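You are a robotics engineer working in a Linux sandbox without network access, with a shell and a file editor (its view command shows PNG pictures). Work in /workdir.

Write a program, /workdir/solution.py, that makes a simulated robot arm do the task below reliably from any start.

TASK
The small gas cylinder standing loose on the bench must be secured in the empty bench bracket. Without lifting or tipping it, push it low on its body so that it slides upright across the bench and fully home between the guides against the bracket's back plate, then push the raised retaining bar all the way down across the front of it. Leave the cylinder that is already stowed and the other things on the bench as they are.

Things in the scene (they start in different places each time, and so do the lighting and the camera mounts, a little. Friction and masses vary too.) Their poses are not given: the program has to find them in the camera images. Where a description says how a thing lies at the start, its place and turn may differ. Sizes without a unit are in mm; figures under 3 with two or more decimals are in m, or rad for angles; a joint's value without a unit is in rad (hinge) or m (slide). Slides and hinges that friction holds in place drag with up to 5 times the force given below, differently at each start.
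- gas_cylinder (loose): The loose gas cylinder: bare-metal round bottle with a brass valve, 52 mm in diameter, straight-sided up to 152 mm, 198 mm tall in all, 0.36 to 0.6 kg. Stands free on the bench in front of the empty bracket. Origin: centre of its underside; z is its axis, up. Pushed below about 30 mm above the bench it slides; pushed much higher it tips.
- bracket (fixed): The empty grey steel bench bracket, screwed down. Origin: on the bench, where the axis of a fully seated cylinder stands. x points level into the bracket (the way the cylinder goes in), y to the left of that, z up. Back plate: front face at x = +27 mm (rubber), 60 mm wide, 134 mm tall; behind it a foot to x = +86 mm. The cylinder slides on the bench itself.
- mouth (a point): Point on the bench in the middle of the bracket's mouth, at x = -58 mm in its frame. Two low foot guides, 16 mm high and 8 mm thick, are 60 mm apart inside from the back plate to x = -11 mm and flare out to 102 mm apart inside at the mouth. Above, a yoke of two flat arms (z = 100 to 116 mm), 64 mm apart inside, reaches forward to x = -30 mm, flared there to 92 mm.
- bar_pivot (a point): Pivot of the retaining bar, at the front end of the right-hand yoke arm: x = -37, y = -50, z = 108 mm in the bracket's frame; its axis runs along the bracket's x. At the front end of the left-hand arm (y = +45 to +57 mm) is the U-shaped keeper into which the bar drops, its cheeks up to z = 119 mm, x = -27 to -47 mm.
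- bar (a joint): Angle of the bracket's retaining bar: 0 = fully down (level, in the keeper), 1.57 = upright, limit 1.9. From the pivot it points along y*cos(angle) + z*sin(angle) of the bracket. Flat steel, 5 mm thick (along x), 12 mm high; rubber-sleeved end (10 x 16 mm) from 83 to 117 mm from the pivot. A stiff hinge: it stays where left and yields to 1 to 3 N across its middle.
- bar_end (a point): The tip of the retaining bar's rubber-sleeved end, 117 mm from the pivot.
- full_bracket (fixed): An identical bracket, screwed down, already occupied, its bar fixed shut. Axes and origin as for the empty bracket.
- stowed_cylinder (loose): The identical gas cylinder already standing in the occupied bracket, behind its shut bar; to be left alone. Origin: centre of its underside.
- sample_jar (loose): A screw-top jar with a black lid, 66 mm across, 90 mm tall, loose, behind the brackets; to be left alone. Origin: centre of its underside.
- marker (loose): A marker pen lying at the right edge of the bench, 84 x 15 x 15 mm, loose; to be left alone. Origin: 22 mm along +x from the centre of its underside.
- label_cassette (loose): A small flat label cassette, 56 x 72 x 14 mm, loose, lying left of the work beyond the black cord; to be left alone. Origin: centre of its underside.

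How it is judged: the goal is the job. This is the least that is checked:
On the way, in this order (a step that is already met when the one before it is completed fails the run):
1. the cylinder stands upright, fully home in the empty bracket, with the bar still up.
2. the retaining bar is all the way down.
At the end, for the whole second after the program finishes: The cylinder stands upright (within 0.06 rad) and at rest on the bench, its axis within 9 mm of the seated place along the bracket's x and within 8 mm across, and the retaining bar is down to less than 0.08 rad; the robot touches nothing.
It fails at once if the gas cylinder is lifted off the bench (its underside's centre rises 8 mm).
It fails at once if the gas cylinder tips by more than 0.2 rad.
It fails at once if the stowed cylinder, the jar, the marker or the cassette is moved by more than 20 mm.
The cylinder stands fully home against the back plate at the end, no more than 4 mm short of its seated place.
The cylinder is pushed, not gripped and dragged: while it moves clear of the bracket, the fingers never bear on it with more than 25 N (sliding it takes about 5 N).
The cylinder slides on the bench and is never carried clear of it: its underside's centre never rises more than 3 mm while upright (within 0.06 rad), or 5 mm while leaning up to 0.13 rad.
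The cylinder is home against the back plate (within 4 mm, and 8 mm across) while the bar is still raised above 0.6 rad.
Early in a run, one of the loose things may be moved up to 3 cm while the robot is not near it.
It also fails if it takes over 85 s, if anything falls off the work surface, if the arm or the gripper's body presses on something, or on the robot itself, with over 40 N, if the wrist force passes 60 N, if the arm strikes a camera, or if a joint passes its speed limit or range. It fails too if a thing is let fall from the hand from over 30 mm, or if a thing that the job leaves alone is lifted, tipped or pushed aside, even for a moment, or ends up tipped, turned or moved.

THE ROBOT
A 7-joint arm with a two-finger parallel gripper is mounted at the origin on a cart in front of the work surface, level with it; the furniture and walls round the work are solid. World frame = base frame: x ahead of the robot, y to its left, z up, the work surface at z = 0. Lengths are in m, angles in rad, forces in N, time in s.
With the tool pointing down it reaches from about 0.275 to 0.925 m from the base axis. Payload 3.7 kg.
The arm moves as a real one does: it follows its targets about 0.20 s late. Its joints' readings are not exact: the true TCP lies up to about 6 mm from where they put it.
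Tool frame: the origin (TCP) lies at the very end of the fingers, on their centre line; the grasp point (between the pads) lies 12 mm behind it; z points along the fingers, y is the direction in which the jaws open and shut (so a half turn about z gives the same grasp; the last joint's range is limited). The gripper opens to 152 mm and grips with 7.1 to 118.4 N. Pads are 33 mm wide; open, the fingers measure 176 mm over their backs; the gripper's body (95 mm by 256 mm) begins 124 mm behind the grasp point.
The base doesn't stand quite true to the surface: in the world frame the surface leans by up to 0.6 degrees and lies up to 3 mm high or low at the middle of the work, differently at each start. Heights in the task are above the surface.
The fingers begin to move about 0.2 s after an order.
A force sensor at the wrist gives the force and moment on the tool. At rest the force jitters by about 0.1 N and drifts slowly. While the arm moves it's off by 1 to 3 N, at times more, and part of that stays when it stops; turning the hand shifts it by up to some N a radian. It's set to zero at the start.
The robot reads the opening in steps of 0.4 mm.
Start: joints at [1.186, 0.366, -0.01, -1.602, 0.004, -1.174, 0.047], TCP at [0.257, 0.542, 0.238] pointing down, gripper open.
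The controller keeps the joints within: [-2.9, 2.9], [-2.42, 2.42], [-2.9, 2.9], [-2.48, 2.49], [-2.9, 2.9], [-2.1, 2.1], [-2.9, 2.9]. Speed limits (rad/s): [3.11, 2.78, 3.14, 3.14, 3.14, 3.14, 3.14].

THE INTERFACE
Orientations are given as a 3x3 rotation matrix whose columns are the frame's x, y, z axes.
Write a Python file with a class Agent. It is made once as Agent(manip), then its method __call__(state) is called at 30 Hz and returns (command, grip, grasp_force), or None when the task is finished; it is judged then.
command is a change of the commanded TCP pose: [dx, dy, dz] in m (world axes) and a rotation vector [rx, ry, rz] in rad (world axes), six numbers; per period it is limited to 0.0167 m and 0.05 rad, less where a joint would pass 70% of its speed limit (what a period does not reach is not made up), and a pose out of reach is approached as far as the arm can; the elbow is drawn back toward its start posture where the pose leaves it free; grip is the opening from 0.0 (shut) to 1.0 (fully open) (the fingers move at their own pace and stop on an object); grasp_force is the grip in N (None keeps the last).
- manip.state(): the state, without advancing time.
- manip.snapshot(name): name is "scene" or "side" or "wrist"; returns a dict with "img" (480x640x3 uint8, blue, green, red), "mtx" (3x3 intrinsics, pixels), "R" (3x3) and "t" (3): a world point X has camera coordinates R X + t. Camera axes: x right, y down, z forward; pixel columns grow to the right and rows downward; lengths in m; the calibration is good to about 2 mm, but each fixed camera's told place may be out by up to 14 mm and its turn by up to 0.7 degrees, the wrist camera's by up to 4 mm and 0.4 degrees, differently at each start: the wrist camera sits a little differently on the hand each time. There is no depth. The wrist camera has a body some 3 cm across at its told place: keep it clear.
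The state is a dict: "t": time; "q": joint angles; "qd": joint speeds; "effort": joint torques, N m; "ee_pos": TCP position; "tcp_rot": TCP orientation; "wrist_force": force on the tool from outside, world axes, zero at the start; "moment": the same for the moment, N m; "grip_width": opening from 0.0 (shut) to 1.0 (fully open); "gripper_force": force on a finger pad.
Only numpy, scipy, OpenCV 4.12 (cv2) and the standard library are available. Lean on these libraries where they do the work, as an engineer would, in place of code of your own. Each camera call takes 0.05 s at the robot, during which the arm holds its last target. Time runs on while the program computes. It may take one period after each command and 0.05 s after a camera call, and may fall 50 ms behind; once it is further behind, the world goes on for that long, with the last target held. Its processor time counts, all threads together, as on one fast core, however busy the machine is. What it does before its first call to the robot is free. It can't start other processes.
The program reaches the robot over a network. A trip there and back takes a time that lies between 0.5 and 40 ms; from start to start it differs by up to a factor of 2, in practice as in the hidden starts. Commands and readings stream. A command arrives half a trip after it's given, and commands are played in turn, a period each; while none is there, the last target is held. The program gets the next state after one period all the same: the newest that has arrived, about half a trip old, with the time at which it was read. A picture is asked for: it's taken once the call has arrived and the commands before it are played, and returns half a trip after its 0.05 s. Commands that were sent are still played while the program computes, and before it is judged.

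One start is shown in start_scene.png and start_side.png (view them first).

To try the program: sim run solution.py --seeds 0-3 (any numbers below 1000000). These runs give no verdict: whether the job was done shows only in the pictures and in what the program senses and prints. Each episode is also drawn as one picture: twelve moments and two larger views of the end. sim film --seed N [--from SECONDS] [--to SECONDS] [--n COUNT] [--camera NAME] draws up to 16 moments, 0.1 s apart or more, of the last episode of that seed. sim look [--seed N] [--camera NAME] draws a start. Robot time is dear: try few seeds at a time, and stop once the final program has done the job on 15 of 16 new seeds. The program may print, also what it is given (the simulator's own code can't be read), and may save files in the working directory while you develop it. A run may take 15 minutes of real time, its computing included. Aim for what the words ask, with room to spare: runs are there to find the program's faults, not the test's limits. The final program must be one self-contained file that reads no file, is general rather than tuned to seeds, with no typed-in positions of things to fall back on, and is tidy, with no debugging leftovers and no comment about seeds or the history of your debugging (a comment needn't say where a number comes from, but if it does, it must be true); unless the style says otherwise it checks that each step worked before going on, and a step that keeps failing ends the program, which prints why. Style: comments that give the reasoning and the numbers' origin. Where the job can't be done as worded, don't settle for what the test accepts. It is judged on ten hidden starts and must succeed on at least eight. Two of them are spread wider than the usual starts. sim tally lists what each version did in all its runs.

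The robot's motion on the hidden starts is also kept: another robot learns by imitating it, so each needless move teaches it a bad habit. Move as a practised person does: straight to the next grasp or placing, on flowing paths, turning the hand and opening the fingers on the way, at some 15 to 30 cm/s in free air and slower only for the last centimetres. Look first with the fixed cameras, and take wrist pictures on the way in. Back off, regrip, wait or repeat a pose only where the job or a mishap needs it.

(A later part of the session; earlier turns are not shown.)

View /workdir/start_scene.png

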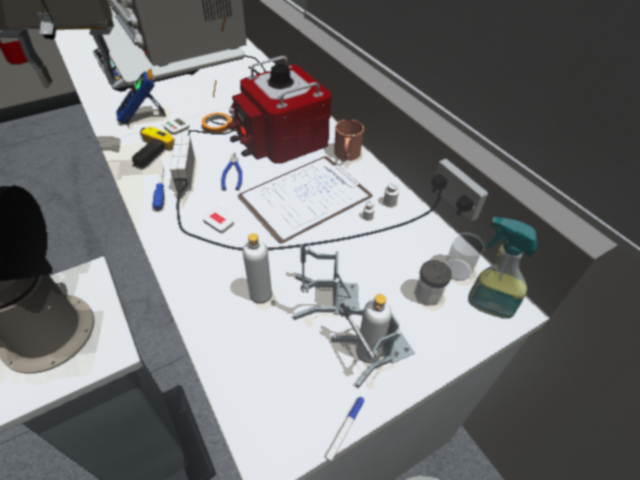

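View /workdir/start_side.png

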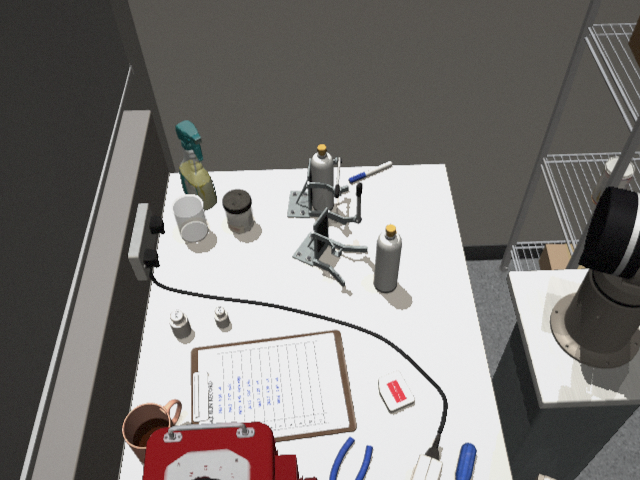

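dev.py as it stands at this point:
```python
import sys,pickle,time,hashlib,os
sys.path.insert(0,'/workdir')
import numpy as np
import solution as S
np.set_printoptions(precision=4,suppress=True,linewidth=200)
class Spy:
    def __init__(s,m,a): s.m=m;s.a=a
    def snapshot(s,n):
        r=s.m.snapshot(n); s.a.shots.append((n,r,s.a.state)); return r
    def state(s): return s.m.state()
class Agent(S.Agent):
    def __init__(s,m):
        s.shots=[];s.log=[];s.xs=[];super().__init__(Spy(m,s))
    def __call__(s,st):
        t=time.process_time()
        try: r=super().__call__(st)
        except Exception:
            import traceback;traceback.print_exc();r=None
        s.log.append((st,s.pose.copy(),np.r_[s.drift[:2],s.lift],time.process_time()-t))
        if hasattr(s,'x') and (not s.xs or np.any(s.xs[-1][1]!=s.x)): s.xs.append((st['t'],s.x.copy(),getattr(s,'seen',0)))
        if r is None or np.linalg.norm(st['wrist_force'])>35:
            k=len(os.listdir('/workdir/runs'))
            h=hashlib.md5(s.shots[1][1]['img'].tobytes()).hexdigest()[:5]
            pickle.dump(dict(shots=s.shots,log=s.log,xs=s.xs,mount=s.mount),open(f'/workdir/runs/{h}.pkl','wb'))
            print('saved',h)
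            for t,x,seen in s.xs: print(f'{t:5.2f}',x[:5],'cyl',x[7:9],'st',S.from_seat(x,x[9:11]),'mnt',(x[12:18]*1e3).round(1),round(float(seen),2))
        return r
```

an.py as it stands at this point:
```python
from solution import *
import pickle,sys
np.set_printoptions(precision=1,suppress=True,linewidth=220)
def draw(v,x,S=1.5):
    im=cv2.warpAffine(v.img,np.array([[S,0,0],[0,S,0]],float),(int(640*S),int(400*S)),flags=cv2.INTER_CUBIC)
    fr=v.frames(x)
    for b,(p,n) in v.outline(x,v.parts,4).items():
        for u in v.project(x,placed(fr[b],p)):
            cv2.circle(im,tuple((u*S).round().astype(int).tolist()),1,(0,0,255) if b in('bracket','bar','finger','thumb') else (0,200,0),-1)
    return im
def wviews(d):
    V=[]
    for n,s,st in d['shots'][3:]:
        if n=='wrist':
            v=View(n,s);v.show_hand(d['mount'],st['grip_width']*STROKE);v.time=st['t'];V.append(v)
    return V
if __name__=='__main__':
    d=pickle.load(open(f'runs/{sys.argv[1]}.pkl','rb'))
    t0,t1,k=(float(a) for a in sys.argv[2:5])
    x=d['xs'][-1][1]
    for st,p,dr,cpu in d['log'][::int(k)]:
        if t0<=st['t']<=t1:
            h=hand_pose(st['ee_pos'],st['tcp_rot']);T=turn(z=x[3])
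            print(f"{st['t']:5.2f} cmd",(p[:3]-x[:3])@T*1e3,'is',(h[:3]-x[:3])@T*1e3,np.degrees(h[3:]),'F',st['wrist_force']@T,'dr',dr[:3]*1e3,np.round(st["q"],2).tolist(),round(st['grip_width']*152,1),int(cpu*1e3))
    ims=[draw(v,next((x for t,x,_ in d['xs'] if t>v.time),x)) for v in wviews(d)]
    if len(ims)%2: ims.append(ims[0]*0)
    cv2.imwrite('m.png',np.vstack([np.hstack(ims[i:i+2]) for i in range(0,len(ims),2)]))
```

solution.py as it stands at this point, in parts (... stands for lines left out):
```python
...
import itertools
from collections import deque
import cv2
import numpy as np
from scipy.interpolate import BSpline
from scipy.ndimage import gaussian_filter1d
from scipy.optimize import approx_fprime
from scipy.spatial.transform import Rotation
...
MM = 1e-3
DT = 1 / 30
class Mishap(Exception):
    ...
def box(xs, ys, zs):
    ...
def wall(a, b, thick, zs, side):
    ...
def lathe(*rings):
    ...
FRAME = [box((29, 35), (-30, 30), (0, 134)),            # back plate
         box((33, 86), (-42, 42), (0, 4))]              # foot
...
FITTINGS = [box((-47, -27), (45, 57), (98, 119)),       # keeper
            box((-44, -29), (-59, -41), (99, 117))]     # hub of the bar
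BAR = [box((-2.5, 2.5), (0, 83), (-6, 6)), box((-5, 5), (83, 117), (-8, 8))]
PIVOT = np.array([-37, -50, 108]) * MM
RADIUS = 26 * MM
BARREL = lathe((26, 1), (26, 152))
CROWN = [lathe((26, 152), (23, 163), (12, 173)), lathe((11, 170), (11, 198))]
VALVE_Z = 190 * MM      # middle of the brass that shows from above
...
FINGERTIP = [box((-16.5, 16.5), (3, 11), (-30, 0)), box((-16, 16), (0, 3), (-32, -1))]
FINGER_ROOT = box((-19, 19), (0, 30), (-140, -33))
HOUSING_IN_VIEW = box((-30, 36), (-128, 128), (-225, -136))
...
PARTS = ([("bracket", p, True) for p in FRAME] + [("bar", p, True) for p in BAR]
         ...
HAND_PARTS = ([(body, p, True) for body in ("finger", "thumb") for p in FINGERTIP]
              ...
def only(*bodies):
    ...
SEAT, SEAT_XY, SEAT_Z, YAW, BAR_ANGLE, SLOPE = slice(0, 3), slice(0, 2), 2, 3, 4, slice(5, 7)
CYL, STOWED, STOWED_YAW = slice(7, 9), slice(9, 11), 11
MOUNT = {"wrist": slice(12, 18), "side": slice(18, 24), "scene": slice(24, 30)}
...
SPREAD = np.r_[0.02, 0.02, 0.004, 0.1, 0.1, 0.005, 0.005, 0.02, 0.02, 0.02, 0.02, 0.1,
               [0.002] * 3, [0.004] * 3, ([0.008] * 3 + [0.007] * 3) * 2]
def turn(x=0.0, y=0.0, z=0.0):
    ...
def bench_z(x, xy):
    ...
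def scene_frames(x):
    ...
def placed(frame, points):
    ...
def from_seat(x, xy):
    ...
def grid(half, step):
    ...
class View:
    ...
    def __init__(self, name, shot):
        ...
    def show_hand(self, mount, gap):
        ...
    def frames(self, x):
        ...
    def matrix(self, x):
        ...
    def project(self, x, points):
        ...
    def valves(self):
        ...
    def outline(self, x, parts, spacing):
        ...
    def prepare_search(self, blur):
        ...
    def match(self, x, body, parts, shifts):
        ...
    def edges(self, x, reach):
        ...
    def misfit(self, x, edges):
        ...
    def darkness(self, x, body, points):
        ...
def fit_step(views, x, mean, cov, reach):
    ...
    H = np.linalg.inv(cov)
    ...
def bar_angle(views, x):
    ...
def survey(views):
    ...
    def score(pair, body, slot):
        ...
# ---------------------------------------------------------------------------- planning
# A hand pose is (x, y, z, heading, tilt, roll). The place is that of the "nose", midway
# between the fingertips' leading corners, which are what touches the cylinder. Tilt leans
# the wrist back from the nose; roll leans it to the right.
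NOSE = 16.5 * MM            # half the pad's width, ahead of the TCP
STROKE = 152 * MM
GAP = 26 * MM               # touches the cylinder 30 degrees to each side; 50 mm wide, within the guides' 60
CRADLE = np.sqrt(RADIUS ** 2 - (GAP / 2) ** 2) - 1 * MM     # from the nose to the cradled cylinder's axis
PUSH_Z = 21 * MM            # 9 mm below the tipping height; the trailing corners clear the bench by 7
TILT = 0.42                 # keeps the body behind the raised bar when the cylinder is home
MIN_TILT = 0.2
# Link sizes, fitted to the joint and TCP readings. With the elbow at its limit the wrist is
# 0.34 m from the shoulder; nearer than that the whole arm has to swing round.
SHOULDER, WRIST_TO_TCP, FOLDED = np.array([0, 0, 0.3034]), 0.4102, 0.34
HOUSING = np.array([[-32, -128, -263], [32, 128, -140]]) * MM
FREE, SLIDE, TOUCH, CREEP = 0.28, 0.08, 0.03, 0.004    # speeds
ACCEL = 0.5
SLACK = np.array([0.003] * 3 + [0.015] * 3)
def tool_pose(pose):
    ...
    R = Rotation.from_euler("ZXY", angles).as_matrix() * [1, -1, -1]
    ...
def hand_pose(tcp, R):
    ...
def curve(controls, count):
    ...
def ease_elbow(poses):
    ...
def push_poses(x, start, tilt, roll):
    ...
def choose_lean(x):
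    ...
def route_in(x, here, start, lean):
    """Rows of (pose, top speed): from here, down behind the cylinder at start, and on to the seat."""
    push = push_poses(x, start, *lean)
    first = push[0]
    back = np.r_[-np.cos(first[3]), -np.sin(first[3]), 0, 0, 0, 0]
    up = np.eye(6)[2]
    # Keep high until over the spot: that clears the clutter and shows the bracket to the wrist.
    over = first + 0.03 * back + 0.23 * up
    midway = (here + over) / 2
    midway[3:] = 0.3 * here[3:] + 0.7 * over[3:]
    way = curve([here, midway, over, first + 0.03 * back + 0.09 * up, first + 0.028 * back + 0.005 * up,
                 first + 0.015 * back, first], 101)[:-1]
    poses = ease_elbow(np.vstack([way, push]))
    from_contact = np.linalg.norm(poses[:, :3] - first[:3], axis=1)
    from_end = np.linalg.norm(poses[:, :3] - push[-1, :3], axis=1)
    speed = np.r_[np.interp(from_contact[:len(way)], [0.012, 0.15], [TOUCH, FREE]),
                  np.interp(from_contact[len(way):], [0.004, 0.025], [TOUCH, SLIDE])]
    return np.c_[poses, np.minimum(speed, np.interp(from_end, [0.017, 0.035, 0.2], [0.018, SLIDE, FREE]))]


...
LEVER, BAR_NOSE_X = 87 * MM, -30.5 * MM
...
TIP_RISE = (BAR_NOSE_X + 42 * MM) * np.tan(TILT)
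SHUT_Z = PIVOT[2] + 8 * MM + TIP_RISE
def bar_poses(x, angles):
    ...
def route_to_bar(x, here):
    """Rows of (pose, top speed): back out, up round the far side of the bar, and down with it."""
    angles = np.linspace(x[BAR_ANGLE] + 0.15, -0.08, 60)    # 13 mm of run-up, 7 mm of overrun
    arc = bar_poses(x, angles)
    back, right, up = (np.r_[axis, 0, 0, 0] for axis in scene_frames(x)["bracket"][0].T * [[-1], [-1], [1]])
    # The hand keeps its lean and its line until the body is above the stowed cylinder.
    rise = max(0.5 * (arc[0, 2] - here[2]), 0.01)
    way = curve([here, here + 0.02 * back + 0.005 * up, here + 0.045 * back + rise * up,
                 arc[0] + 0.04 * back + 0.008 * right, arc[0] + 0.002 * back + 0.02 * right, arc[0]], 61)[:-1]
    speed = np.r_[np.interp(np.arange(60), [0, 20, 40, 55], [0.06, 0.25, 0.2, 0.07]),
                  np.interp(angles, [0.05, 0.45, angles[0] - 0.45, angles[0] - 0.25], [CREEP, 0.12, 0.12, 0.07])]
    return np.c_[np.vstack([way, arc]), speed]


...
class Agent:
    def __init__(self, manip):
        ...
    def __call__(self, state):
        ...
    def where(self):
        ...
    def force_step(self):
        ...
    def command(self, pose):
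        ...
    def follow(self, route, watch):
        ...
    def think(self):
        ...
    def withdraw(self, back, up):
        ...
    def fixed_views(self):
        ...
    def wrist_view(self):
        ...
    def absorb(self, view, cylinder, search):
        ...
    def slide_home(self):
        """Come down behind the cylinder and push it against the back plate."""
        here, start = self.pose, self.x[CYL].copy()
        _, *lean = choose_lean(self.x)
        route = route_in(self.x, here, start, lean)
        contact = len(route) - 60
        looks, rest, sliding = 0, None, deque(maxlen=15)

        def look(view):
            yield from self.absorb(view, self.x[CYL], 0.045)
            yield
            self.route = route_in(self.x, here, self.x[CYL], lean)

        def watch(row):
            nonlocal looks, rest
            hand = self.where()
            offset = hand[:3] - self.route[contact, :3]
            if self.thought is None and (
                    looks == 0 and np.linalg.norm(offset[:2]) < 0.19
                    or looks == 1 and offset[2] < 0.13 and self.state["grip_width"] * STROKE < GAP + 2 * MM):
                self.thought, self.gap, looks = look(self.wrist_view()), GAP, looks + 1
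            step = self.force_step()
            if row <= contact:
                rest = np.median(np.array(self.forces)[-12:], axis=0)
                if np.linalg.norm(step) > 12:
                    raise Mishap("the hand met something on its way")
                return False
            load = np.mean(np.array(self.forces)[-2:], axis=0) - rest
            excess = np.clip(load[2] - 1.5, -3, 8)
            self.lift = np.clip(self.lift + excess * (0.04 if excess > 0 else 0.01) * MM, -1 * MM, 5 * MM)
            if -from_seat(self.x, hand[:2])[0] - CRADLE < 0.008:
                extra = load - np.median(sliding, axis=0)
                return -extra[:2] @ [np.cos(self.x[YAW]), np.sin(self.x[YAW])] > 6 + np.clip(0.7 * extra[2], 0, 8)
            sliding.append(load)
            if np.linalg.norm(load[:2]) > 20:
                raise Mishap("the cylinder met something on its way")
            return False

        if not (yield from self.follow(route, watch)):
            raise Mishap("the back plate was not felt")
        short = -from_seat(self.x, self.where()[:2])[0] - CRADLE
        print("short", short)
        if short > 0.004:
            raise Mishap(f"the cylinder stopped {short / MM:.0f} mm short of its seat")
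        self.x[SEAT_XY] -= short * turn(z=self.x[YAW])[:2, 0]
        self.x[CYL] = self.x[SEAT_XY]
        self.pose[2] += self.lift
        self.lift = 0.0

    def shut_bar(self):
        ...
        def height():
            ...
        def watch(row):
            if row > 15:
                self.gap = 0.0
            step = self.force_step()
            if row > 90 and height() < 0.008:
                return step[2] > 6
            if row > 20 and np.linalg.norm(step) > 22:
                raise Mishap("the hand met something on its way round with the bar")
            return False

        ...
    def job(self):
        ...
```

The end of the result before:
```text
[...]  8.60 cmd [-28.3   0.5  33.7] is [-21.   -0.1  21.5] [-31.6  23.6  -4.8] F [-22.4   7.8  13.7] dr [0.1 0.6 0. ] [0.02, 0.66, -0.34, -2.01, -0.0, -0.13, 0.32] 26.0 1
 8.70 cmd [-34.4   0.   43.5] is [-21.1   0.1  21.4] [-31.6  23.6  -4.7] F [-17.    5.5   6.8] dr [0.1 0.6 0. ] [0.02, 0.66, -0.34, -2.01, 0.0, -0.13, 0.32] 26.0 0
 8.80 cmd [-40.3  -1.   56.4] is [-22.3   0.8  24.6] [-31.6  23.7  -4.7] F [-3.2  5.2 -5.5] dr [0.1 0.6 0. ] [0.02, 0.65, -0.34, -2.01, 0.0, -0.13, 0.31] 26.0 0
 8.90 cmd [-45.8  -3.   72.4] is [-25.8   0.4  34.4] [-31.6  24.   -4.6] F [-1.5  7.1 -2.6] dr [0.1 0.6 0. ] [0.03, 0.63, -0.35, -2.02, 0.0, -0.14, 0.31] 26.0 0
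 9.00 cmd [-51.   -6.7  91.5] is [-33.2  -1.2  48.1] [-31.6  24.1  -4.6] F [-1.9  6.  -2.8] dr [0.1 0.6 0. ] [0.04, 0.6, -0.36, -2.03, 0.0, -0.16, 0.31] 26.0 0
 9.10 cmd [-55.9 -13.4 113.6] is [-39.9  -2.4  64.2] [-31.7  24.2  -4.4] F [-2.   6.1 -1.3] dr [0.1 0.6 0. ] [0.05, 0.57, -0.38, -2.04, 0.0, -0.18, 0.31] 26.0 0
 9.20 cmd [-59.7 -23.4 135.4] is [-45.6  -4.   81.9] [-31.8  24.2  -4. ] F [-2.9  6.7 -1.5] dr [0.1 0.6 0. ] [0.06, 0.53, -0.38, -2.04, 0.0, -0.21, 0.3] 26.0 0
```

```bash
cd /workdir; python3 - <<'E'
s=open('solution.py').read()
def rep(a,b):
    global s
    assert s.count(a)==1,(s.count(a),a)
    s=s.replace(a,b)
rep("- 1 * MM     #","- 1.5 * MM     #")
rep("[0.018, SLIDE, FREE]","[0.014, SLIDE, FREE]")
rep("[0.017, 0.035, 0.2]","[0.015, 0.032, 0.2]")
rep('''[here, here + 0.02 * back + 0.005 * up, here + 0.045 * back + rise * up,''','''[here, here + 0.012 * back, here + 0.03 * back, here + 0.045 * back + rise * up,''')
rep("np.interp(np.arange(60), [0, 20, 40, 55], [0.06, 0.25, 0.2, 0.07])","np.interp(np.arange(60), [5, 20, 45, 57], [0.06, 0.25, 0.2, 0.07])")
rep("looks, rest, sliding = 0, None, deque(maxlen=15)","looks, sliding = 0, deque(maxlen=15)")
rep("nonlocal looks, rest","nonlocal looks")
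rep("                rest = np.median","                self.rest = np.median")
rep("axis=0) - rest","axis=0) - self.rest")
rep("> 6 + np.clip(0.7","> 5 + np.clip(0.6")
rep("self.x[SEAT_XY] -= short *","self.x[SEAT_XY] -= (short + 1.5 * MM) *")
rep("        self.pose[2] += self.lift\n","        self.pose[:2] = self.where()[:2]\n        self.pose[2] += self.lift\n")
rep('''            if row > 15:
''','''            if row > 20:
''')
rep("if row > 20 and np.linalg.norm(step) > 22:","if row > 25 and np.linalg.norm(self.forces[-1] - self.rest) > 25:")
open('solution.py','w').write(s)
E
sim run dev.py --seeds 4; python3 an.py f907b 7.8 20 3
```

```text
seed 4: ran (15.74 s, 0.28 s of it while the program computed)
  peaks (forces smoothed over 0.04 s; joint_speed as a share of its limit): {'wrist_N': 23.83, 'joint_speed': 0.28}
  printed:
    short -0.0022293335301467043
    height -0.0009859685027376053
    saved f907b
     0.00 [ 0.6374 -0.2754 -0.0007 -0.524   1.35  ] cyl [ 0.5301 -0.1769] st [-0.0243 -0.1411] mnt [0. 0. 0. 0. 0. 0.] 0.0
     3.42 [ 0.6425 -0.2763 -0.0014 -0.5269  1.35  ] cyl [ 0.5337 -0.178 ] st [-0.0241 -0.1409] mnt [ 0.3 -1.   2.1 -2.2  3.5 -3.6] 0.64
     4.38 [ 0.6415 -0.2762 -0.0021 -0.5222  1.35  ] cyl [ 0.5325 -0.1775] st [-0.0251 -0.1409] mnt [ 0.4 -0.6  2.2 -0.5  3.2 -5.1] 0.71
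     8.28 [ 0.6421 -0.2766 -0.0021 -0.5222  1.35  ] cyl [ 0.6421 -0.2766] st [-0.0259 -0.1409] mnt [ 0.4 -0.6  2.2 -0.5  3.2 -5.1] 0.71
seed 4 drawn, picture: /workdir/pics/film_21_4.png
1 run
 7.88 cmd [-19.3   0.6  22.2] is [-23.7   0.4  23. ] [-31.7  24.1  -4.7] F [-5.2  6.2 -1.1] dr [0.2 0.6 0.1] [0.02, 0.65, -0.34, -2.03, -0.03, -0.11, 0.35] 26.0 0
 7.97 cmd [-17.9   0.6  22.2] is [-21.8   0.6  23.1] [-31.6  24.1  -4.7] F [-5.7  6.1 -1.8] dr [0.2 0.6 0.1] [0.02, 0.65, -0.34, -2.03, -0.02, -0.11, 0.34] 26.0 0
 8.07 cmd [-16.5   0.6  22.1] is [-20.4   0.6  23. ] [-31.6  24.1  -4.7] F [-8.1  6.4 -0.1] dr [0.2 0.6 0.1] [0.02, 0.66, -0.34, -2.02, -0.02, -0.11, 0.34] 26.0 0
 8.18 cmd [-15.1   0.6  22.1] is [-19.9   0.4  22.5] [-31.6  24.   -4.7] F [-12.4   7.1   4. ] dr [0.2 0.6 0.4] [0.02, 0.66, -0.34, -2.02, -0.01, -0.12, 0.33] 26.0 1
 8.28 cmd [-20.1   0.3  23.3] is [-19.5   0.3  22.1] [-31.7  23.9  -4.7] F [-16.7   8.4   8. ] dr [0.2 0.6 0. ] [0.02, 0.66, -0.34, -2.02, -0.01, -0.12, 0.33] 26.0 0
 8.38 cmd [-24.8   0.3  23.4] is [-19.1   0.1  21.9] [-31.7  23.8  -4.7] F [-19.8   8.9   9.9] dr [0.2 0.6 0. ] [0.02, 0.66, -0.34, -2.01, -0.01, -0.12, 0.33] 26.0 0
 8.47 cmd [-30.8   0.3  24. ] is [-19.2   0.2  21.8] [-31.7  23.8  -4.7] F [-15.8   7.4   8.5] dr [0.2 0.6 0. ] [0.02, 0.66, -0.34, -2.01, -0.0, -0.12, 0.32] 26.0 0
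 8.57 cmd [-37.9   0.3  26.6] is [-19.6   0.5  21.6] [-31.7  23.8  -4.6] F [-4.6  3.6  1.4] dr [0.2 0.6 0. ] [0.02, 0.66, -0.34, -2.02, -0.0, -0.12, 0.32] 26.0 0
 8.68 cmd [-46.    0.4  35.7] is [-23.6   0.6  20.3] [-31.7  23.9  -4.6] F [-0.8  6.2 -2.4] dr [0.2 0.6 0. ] [0.02, 0.66, -0.34, -2.02, 0.0, -0.11, 0.32] 26.0 0
 8.78 cmd [-52.1   0.3  51.9] is [-32.6  -0.9  21.2] [-31.8  23.7  -4.8] F [-1.8  6.2 -2.8] dr [0.2 0.6 0. ] [0.04, 0.65, -0.35, -2.04, 0.01, -0.11, 0.32] 26.0 1
 8.88 cmd [-56.8  -1.4  73.7] is [-39.6  -0.7  29.6] [-31.7  24.   -4.7] F [-2.8  5.5 -3.4] dr [0.2 0.6 0. ] [0.05, 0.63, -0.36, -2.06, 0.01, -0.11, 0.32] 26.0 0
 8.97 cmd [-60.3  -6.   97.1] is [-45.5   0.3  44.3] [-31.6  24.3  -4.7] F [-1.6  6.8 -3.1] dr [0.2 0.6 0. ] [0.07, 0.6, -0.38, -2.07, 0.01, -0.13, 0.31] 26.0 0
 9.07 cmd [-62.7 -13.8 118.8] is [-51.3   0.2  63.2] [-31.7  24.3  -4.4] F [-1.9  6.4 -1.3] dr [0.2 0.6 0. ] [0.09, 0.57, -0.4, -2.07, 0.01, -0.16, 0.31] 26.0 0
 9.18 cmd [-64.3 -24.3 138.7] is [-57.   -2.2  83.9] [-31.8  24.3  -4. ] F [-2.3  5.2 -1.4] dr [0.2 0.6 0. ] [0.09, 0.52, -0.41, -2.07, 0.01, -0.2, 0.3] 11.9 0
 9.28 cmd [-64.6 -36.4 156.9] is [-62.9  -6.2 104.6] [-31.4  24.1  -3.7] F [-1.1  8.4 -1.5] dr [0.2 0.6 0. ] [0.09, 0.47, -0.41, -2.07, 0.01, -0.25, 0.28] 1.4 0
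 9.38 cmd [-62.8 -49.5 173.5] is [-67.8 -17.4 124.4] [-31.4  24.   -3.2] F [-3.   6.3 -1.1] dr [0.1 0.6 0. ] [0.06, 0.42, -0.4, -2.07, 0.0, -0.29, 0.26] 0.4 0
 9.47 cmd [-57.4 -62.8 187.9] is [-68.9 -28.5 143.5] [-30.9  24.   -2.7] F [-2.2  7.4 -0.7] dr [-0.3  0.6  0. ] [0.01, 0.38, -0.37, -2.06, 0.0, -0.33, 0.21] 0.4 0
 9.57 cmd [-46.6 -73.1 197.3] is [-67.7 -40.8 161.3] [-30.4  24.   -2.1] F [-2.6  5.9 -0.2] dr [-0.3  0.6  0. ] [-0.05, 0.33, -0.34, -2.05, 0.01, -0.37, 0.16] 0.4 0
 9.68 cmd [-35.1 -74.4 200.8] is [-63.8 -53.5 177.1] [-30.2  24.   -1.4] F [-2.9  5.4 -0.3] dr [-0.3  0.6  0. ] [-0.12, 0.3, -0.31, -2.03, 0.04, -0.41, 0.1] 0.4 0
 9.78 cmd [-30.  -68.6 201.2] is [-55.6 -64.8 189.7] [-30.1  24.1  -0.8] F [-2.6  4.3  0.2] dr [-0.3  0.6  0. ] [-0.18, 0.29, -0.28, -2.0, 0.06, -0.44, 0.05] 0.4 0
 9.88 cmd [-28.5 -61.8 201.2] is [-45.6 -71.  197.7] [-30.1  24.3  -0.4] F [-2.6  3.4 -0.7] dr [-0.3  0.6  0. ] [-0.22, 0.28, -0.26, -1.98, 0.07, -0.47, 0.02] 0.4 0
 9.97 cmd [-28.5 -54.8 201. ] is [-36.7 -69.5 204.2] [-30.   24.5  -0.2] F [-1.6  4.   0.1] dr [-0.3  0.9  0. ] [-0.23, 0.29, -0.24, -1.96, 0.07, -0.48, 0.01] 0.4 0
10.07 cmd [-28.6 -47.8 200.2] is [-31.5 -64.7 205.2] [-30.1  24.5   0.1] F [-2.   5.7 -1.2] dr [-0.3  0.9  0. ] [-0.23, 0.29, -0.24, -1.94, 0.07, -0.49, 0.02] 0.4 1
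10.18 cmd [-28.6 -41.  198.8] is [-29.9 -60.9 203.1] [-30.4  24.3   0.2] F [-2.1  4.8 -1.3] dr [-0.3  0.9  0. ] [-0.23, 0.3, -0.23, -1.94, 0.07, -0.49, 0.04] 0.4 0
10.28 cmd [-28.6 -33.5 196.7] is [-29.2 -54.5 201.2] [-30.3  24.1   0.1] F [-2.4  5.3 -1.7] dr [-0.3  0.9  0. ] [-0.21, 0.3, -0.23, -1.94, 0.06, -0.49, 0.06] 0.4 0
10.38 cmd [-28.6 -24.2 192.9] is [-29.4 -46.1 199.2] [-30.1  24.    0. ] F [-1.3  2.7 -0. ] dr [-0.3  0.9  0. ] [-0.2, 0.31, -0.23, -1.94, 0.05, -0.49, 0.08] 0.4 0
10.47 cmd [-28.7 -13.7 187.1] is [-29.5 -36.6 197.3] [-29.9  23.8   0. ] F [-2.7  2.8 -1.5] dr [-0.3  0.9  0. ] [-0.18, 0.31, -0.23, -1.94, 0.04, -0.49, 0.1] 0.4 0
10.57 cmd [-28.7  -4.1 179.9] is [-28.3 -26.8 195.1] [-29.8  23.9   0. ] F [-5.   2.9 -2.3] dr [-0.3  0.9  0. ] [-0.16, 0.32, -0.24, -1.94, 0.03, -0.48, 0.13] 0.4 0
10.68 cmd [-28.8   4.4 171.5] is [-25.5 -17.5 192.6] [-29.8  24.2   0. ] F [-5.4  2.8 -1.2] dr [-0.3  0.9  0. ] [-0.14, 0.33, -0.24, -1.94, 0.02, -0.47, 0.16] 0.4 0
10.78 cmd [-28.9  11.7 162. ] is [-24.4  -8.  187. ] [-29.8  24.4   0. ] F [-4.2  3.9  0. ] dr [0.1 0.9 0. ] [-0.11, 0.34, -0.25, -1.94, 0.01, -0.45, 0.18] 0.4 1
10.88 cmd [-29.   17.4 151.9] is [-24.8   1.1 178.9] [-29.8  24.4   0. ] F [-3.2  5.8  1.4] dr [0.4 0.9 0. ] [-0.09, 0.35, -0.25, -1.95, 0.0, -0.43, 0.2] 0.4 1
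10.97 cmd [-29.1  20.7 144.1] is [-25.7   8.7 169.4] [-29.8  24.4   0. ] F [-1.4  6.6  1.3] dr [0.5 0.9 0. ] [-0.08, 0.37, -0.26, -1.96, -0.0, -0.41, 0.22] 0.4 1
11.07 cmd [-29.2  22.6 138.4] is [-27.2  14.4 159.1] [-29.8  24.3  -0. ] F [-2.2  6.6  1. ] dr [0.5 0.9 0. ] [-0.06, 0.38, -0.26, -1.97, -0.0, -0.39, 0.24] 0.4 0
11.18 cmd [-29.2  23.7 134.3] is [-28.3  18.3 149.7] [-29.8  24.2  -0.1] F [-1.6  6.1  0.5] dr [0.5 0.9 0. ] [-0.05, 0.4, -0.26, -1.98, -0.01, -0.37, 0.25] 0.4 0
11.28 cmd [-29.2  24.3 131.4] is [-28.8  20.8 142.7] [-29.9  24.1  -0.1] F [-1.9  6.1  0.7] dr [0.5 0.9 0. ] [-0.05, 0.41, -0.26, -1.98, -0.01, -0.36, 0.26] 0.4 0
11.38 cmd [-29.2  24.7 129.3] is [-29.   22.2 137.6] [-29.9  24.1  -0.1] F [-2.7  6.6  0.4] dr [0.5 0.9 0. ] [-0.05, 0.41, -0.26, -1.99, -0.01, -0.35, 0.26] 0.4 1
11.47 cmd [-29.3  25.  127.9] is [-29.   22.7 134.2] [-29.9  24.1  -0.1] F [-1.9  5.4  0. ] dr [0.5 0.9 0. ] [-0.04, 0.42, -0.26, -1.99, -0.01, -0.34, 0.26] 0.4 0
11.57 cmd [-29.3  25.1 126.8] is [-29.5  22.4 131.4] [-30.   24.1  -0.1] F [-2.4  3.4 -0.7] dr [0.5 0.9 0. ] [-0.04, 0.42, -0.26, -1.99, -0.01, -0.33, 0.27] 0.4 0
11.68 cmd [-29.3  25.3 126.1] is [-29.4  22.5 129.6] [-30.   24.1  -0.2] F [-2.5  4.2 -0.1] dr [0.5 0.9 0. ] [-0.04, 0.43, -0.26, -1.99, -0.01, -0.33, 0.27] 0.4 0
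11.78 cmd [-29.3  25.3 125.6] is [-29.3  22.6 128.4] [-30.   24.1  -0.2] F [-2.9  4.3 -0.3] dr [0.5 0.9 0. ] [-0.04, 0.43, -0.26, -1.99, -0.01, -0.32, 0.27] 0.4 0
11.88 cmd [-29.3  25.4 125.1] is [-29.2  22.8 127.5] [-30.   24.2  -0.2] F [-3.1  3.8  0.2] dr [0.5 0.9 0. ] [-0.04, 0.43, -0.26, -1.99, -0.01, -0.32, 0.27] 0.4 0
11.97 cmd [-29.3  25.4 124.6] is [-29.2  22.8 126.9] [-30.   24.2  -0.2] F [-2.9  4.7  0.1] dr [0.5 0.9 0. ] [-0.04, 0.43, -0.26, -2.0, -0.01, -0.32, 0.27] 0.4 0
12.07 cmd [-29.3  25.5 124.2] is [-29.1  22.9 126.3] [-30.   24.2  -0.2] F [-3.6  4.8  0.4] dr [0.5 0.9 0. ] [-0.04, 0.43, -0.26, -2.0, -0.01, -0.32, 0.27] 0.4 0
12.18 cmd [-29.3  25.6 123.8] is [-29.1  22.9 125.9] [-30.   24.2  -0.2] F [-3.9  5.5  0.6] dr [0.5 0.9 0. ] [-0.04, 0.43, -0.26, -2.0, -0.01, -0.32, 0.27] 0.4 0
12.28 cmd [-29.3  25.6 123.4] is [-29.   22.9 125.4] [-30.   24.2  -0.2] F [-3.9  6.2  0.4] dr [0.5 0.9 0. ] [-0.04, 0.43, -0.26, -2.0, -0.01, -0.32, 0.27] 0.4 0
12.38 cmd [-29.3  25.6 123. ] is [-29.1  23.3 124.9] [-30.   24.2  -0.2] F [-2.7  2.   0.2] dr [0.5 0.9 0. ] [-0.04, 0.43, -0.26, -2.0, -0.01, -0.32, 0.27] 0.4 0
12.47 cmd [-29.3  25.7 122.6] is [-29.2  23.5 124.4] [-30.   24.2  -0.2] F [-2.3  0.3 -0.1] dr [0.5 0.9 0. ] [-0.04, 0.44, -0.26, -2.0, -0.01, -0.31, 0.27] 0.4 1
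12.57 cmd [-29.3  25.7 122.2] is [-29.2  23.7 123.9] [-30.   24.2  -0.2] F [-1.9 -0.1 -0.2] dr [0.5 0.9 0. ] [-0.04, 0.44, -0.26, -2.0, -0.01, -0.31, 0.27] 0.4 0
12.68 cmd [-29.3  25.8 121.8] is [-29.2  23.7 123.5] [-30.   24.2  -0.2] F [-2.1 -0.1 -0.2] dr [0.5 0.9 0. ] [-0.04, 0.44, -0.26, -2.0, -0.01, -0.31, 0.27] 0.4 0
12.78 cmd [-29.3  25.8 121.4] is [-29.2  23.7 123.2] [-29.9  24.2  -0.2] F [-2.1 -0.4 -0.3] dr [0.5 0.9 0. ] [-0.04, 0.44, -0.26, -2.0, -0.01, -0.31, 0.27] 0.4 1
12.88 cmd [-29.3  25.8 121. ] is [-29.3  23.8 122.7] [-29.9  24.1  -0.2] F [-2.  -0.5 -0.1] dr [0.5 0.9 0. ] [-0.04, 0.44, -0.26, -2.0, -0.01, -0.31, 0.27] 0.4 1
12.97 cmd [-29.3  25.9 120.6] is [-29.2  23.8 122.4] [-29.9  24.2  -0.2] F [-2.  -0.7 -0. ] dr [0.5 0.9 0. ] [-0.04, 0.44, -0.26, -2.0, -0.01, -0.31, 0.27] 0.4 0
13.07 cmd [-29.3  25.9 120.2] is [-29.2  23.9 122. ] [-29.9  24.2  -0.2] F [-2.1 -0.6 -0.3] dr [0.5 0.9 0. ] [-0.04, 0.44, -0.26, -2.0, -0.01, -0.31, 0.27] 0.4 0
13.18 cmd [-29.3  25.9 119.8] is [-29.2  23.9 121.6] [-29.9  24.2  -0.2] F [-2.1 -0.8 -0.3] dr [0.5 0.9 0. ] [-0.04, 0.44, -0.26, -2.0, -0.01, -0.31, 0.27] 0.4 0
13.28 cmd [-29.3  25.9 119.4] is [-29.2  23.9 121.2] [-29.9  24.2  -0.2] F [-2.4 -0.6  0.2] dr [0.5 0.9 0. ] [-0.04, 0.44, -0.26, -2.0, -0.01, -0.31, 0.27] 0.4 1
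13.38 cmd [-29.3  26.  119. ] is [-29.2  24.  120.8] [-29.9  24.2  -0.2] F [-2.7 -0.6  0.4] dr [0.5 0.9 0. ] [-0.04, 0.44, -0.26, -2.0, -0.01, -0.31, 0.27] 0.4 0
13.47 cmd [-29.3  26.  118.6] is [-29.2  24.  120.4] [-29.9  24.2  -0.2] F [-2.4 -0.4  0.6] dr [0.5 0.9 0. ] [-0.04, 0.44, -0.26, -2.0, -0.01, -0.3, 0.27] 0.4 0
13.57 cmd [-29.3  26.  118.2] is [-29.1  24.  120.2] [-29.9  24.2  -0.2] F [-5.  -1.2  5.4] dr [0.5 0.9 0. ] [-0.04, 0.44, -0.26, -2.0, -0.01, -0.3, 0.27] 0.4 0
13.68 cmd [-31.8  26.  120.5] is [-29.   24.  120.1] [-29.9  24.2  -0.2] F [-7.3 -1.2  9.6] dr [0.5 0.9 0. ] [-0.04, 0.44, -0.26, -2.0, -0.01, -0.3, 0.27] 0.4 1
13.78 cmd [-36.3  26.  127.4] is [-29.  24. 120.] [-29.9  24.2  -0.2] F [-7.9 -1.1 12.5] dr [0.5 0.9 0. ] [-0.04, 0.44, -0.26, -2.0, -0.01, -0.3, 0.27] 0.4 1
13.88 cmd [-40.8  26.  140. ] is [-29.2  24.3 119.9] [-29.9  24.2  -0.2] F [ -0.2 -11.2  15.5] dr [0.5 0.9 0. ] [-0.04, 0.44, -0.26, -2.0, -0.01, -0.3, 0.27] 0.4 1
13.97 cmd [-43.4  26.  151.9] is [-30.5  25.1 121.2] [-30.   24.3  -0.1] F [ 11.3 -10.7  -7. ] dr [0.5 0.9 0. ] [-0.04, 0.44, -0.26, -2.0, -0.01, -0.3, 0.27] 0.4 0
14.07 cmd [-44.3  26.  158.2] is [-36.6  28.3 126.8] [-29.9  23.9  -0. ] F [-3.3  6.6 -3.3] dr [0.5 0.9 0. ] [-0.03, 0.42, -0.27, -2.01, -0.01, -0.32, 0.28] 0.4 0
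14.18 cmd [-44.3  26.  158.2] is [-42.7  30.2 136.9] [-29.7  23.7  -0. ] F [-2.2  6.8 -1.4] dr [0.5 1.3 0. ] [-0.02, 0.4, -0.27, -2.01, -0.01, -0.35, 0.28] 0.4 0
14.28 cmd [-44.3  26.  158.2] is [-46.7  28.  147. ] [-29.7  23.7  -0.1] F [-2.9  5.3 -0.8] dr [0.5 1.5 0. ] [-0.01, 0.38, -0.28, -2.01, -0.02, -0.37, 0.29] 0.4 0
14.38 cmd [-44.3  26.  158.2] is [-47.6  26.1 152.7] [-29.8  23.8  -0.1] F [-2.9  5.3 -1. ] dr [0.5 1.5 0. ] [-0.01, 0.37, -0.28, -2.0, -0.02, -0.38, 0.29] 0.4 0
```

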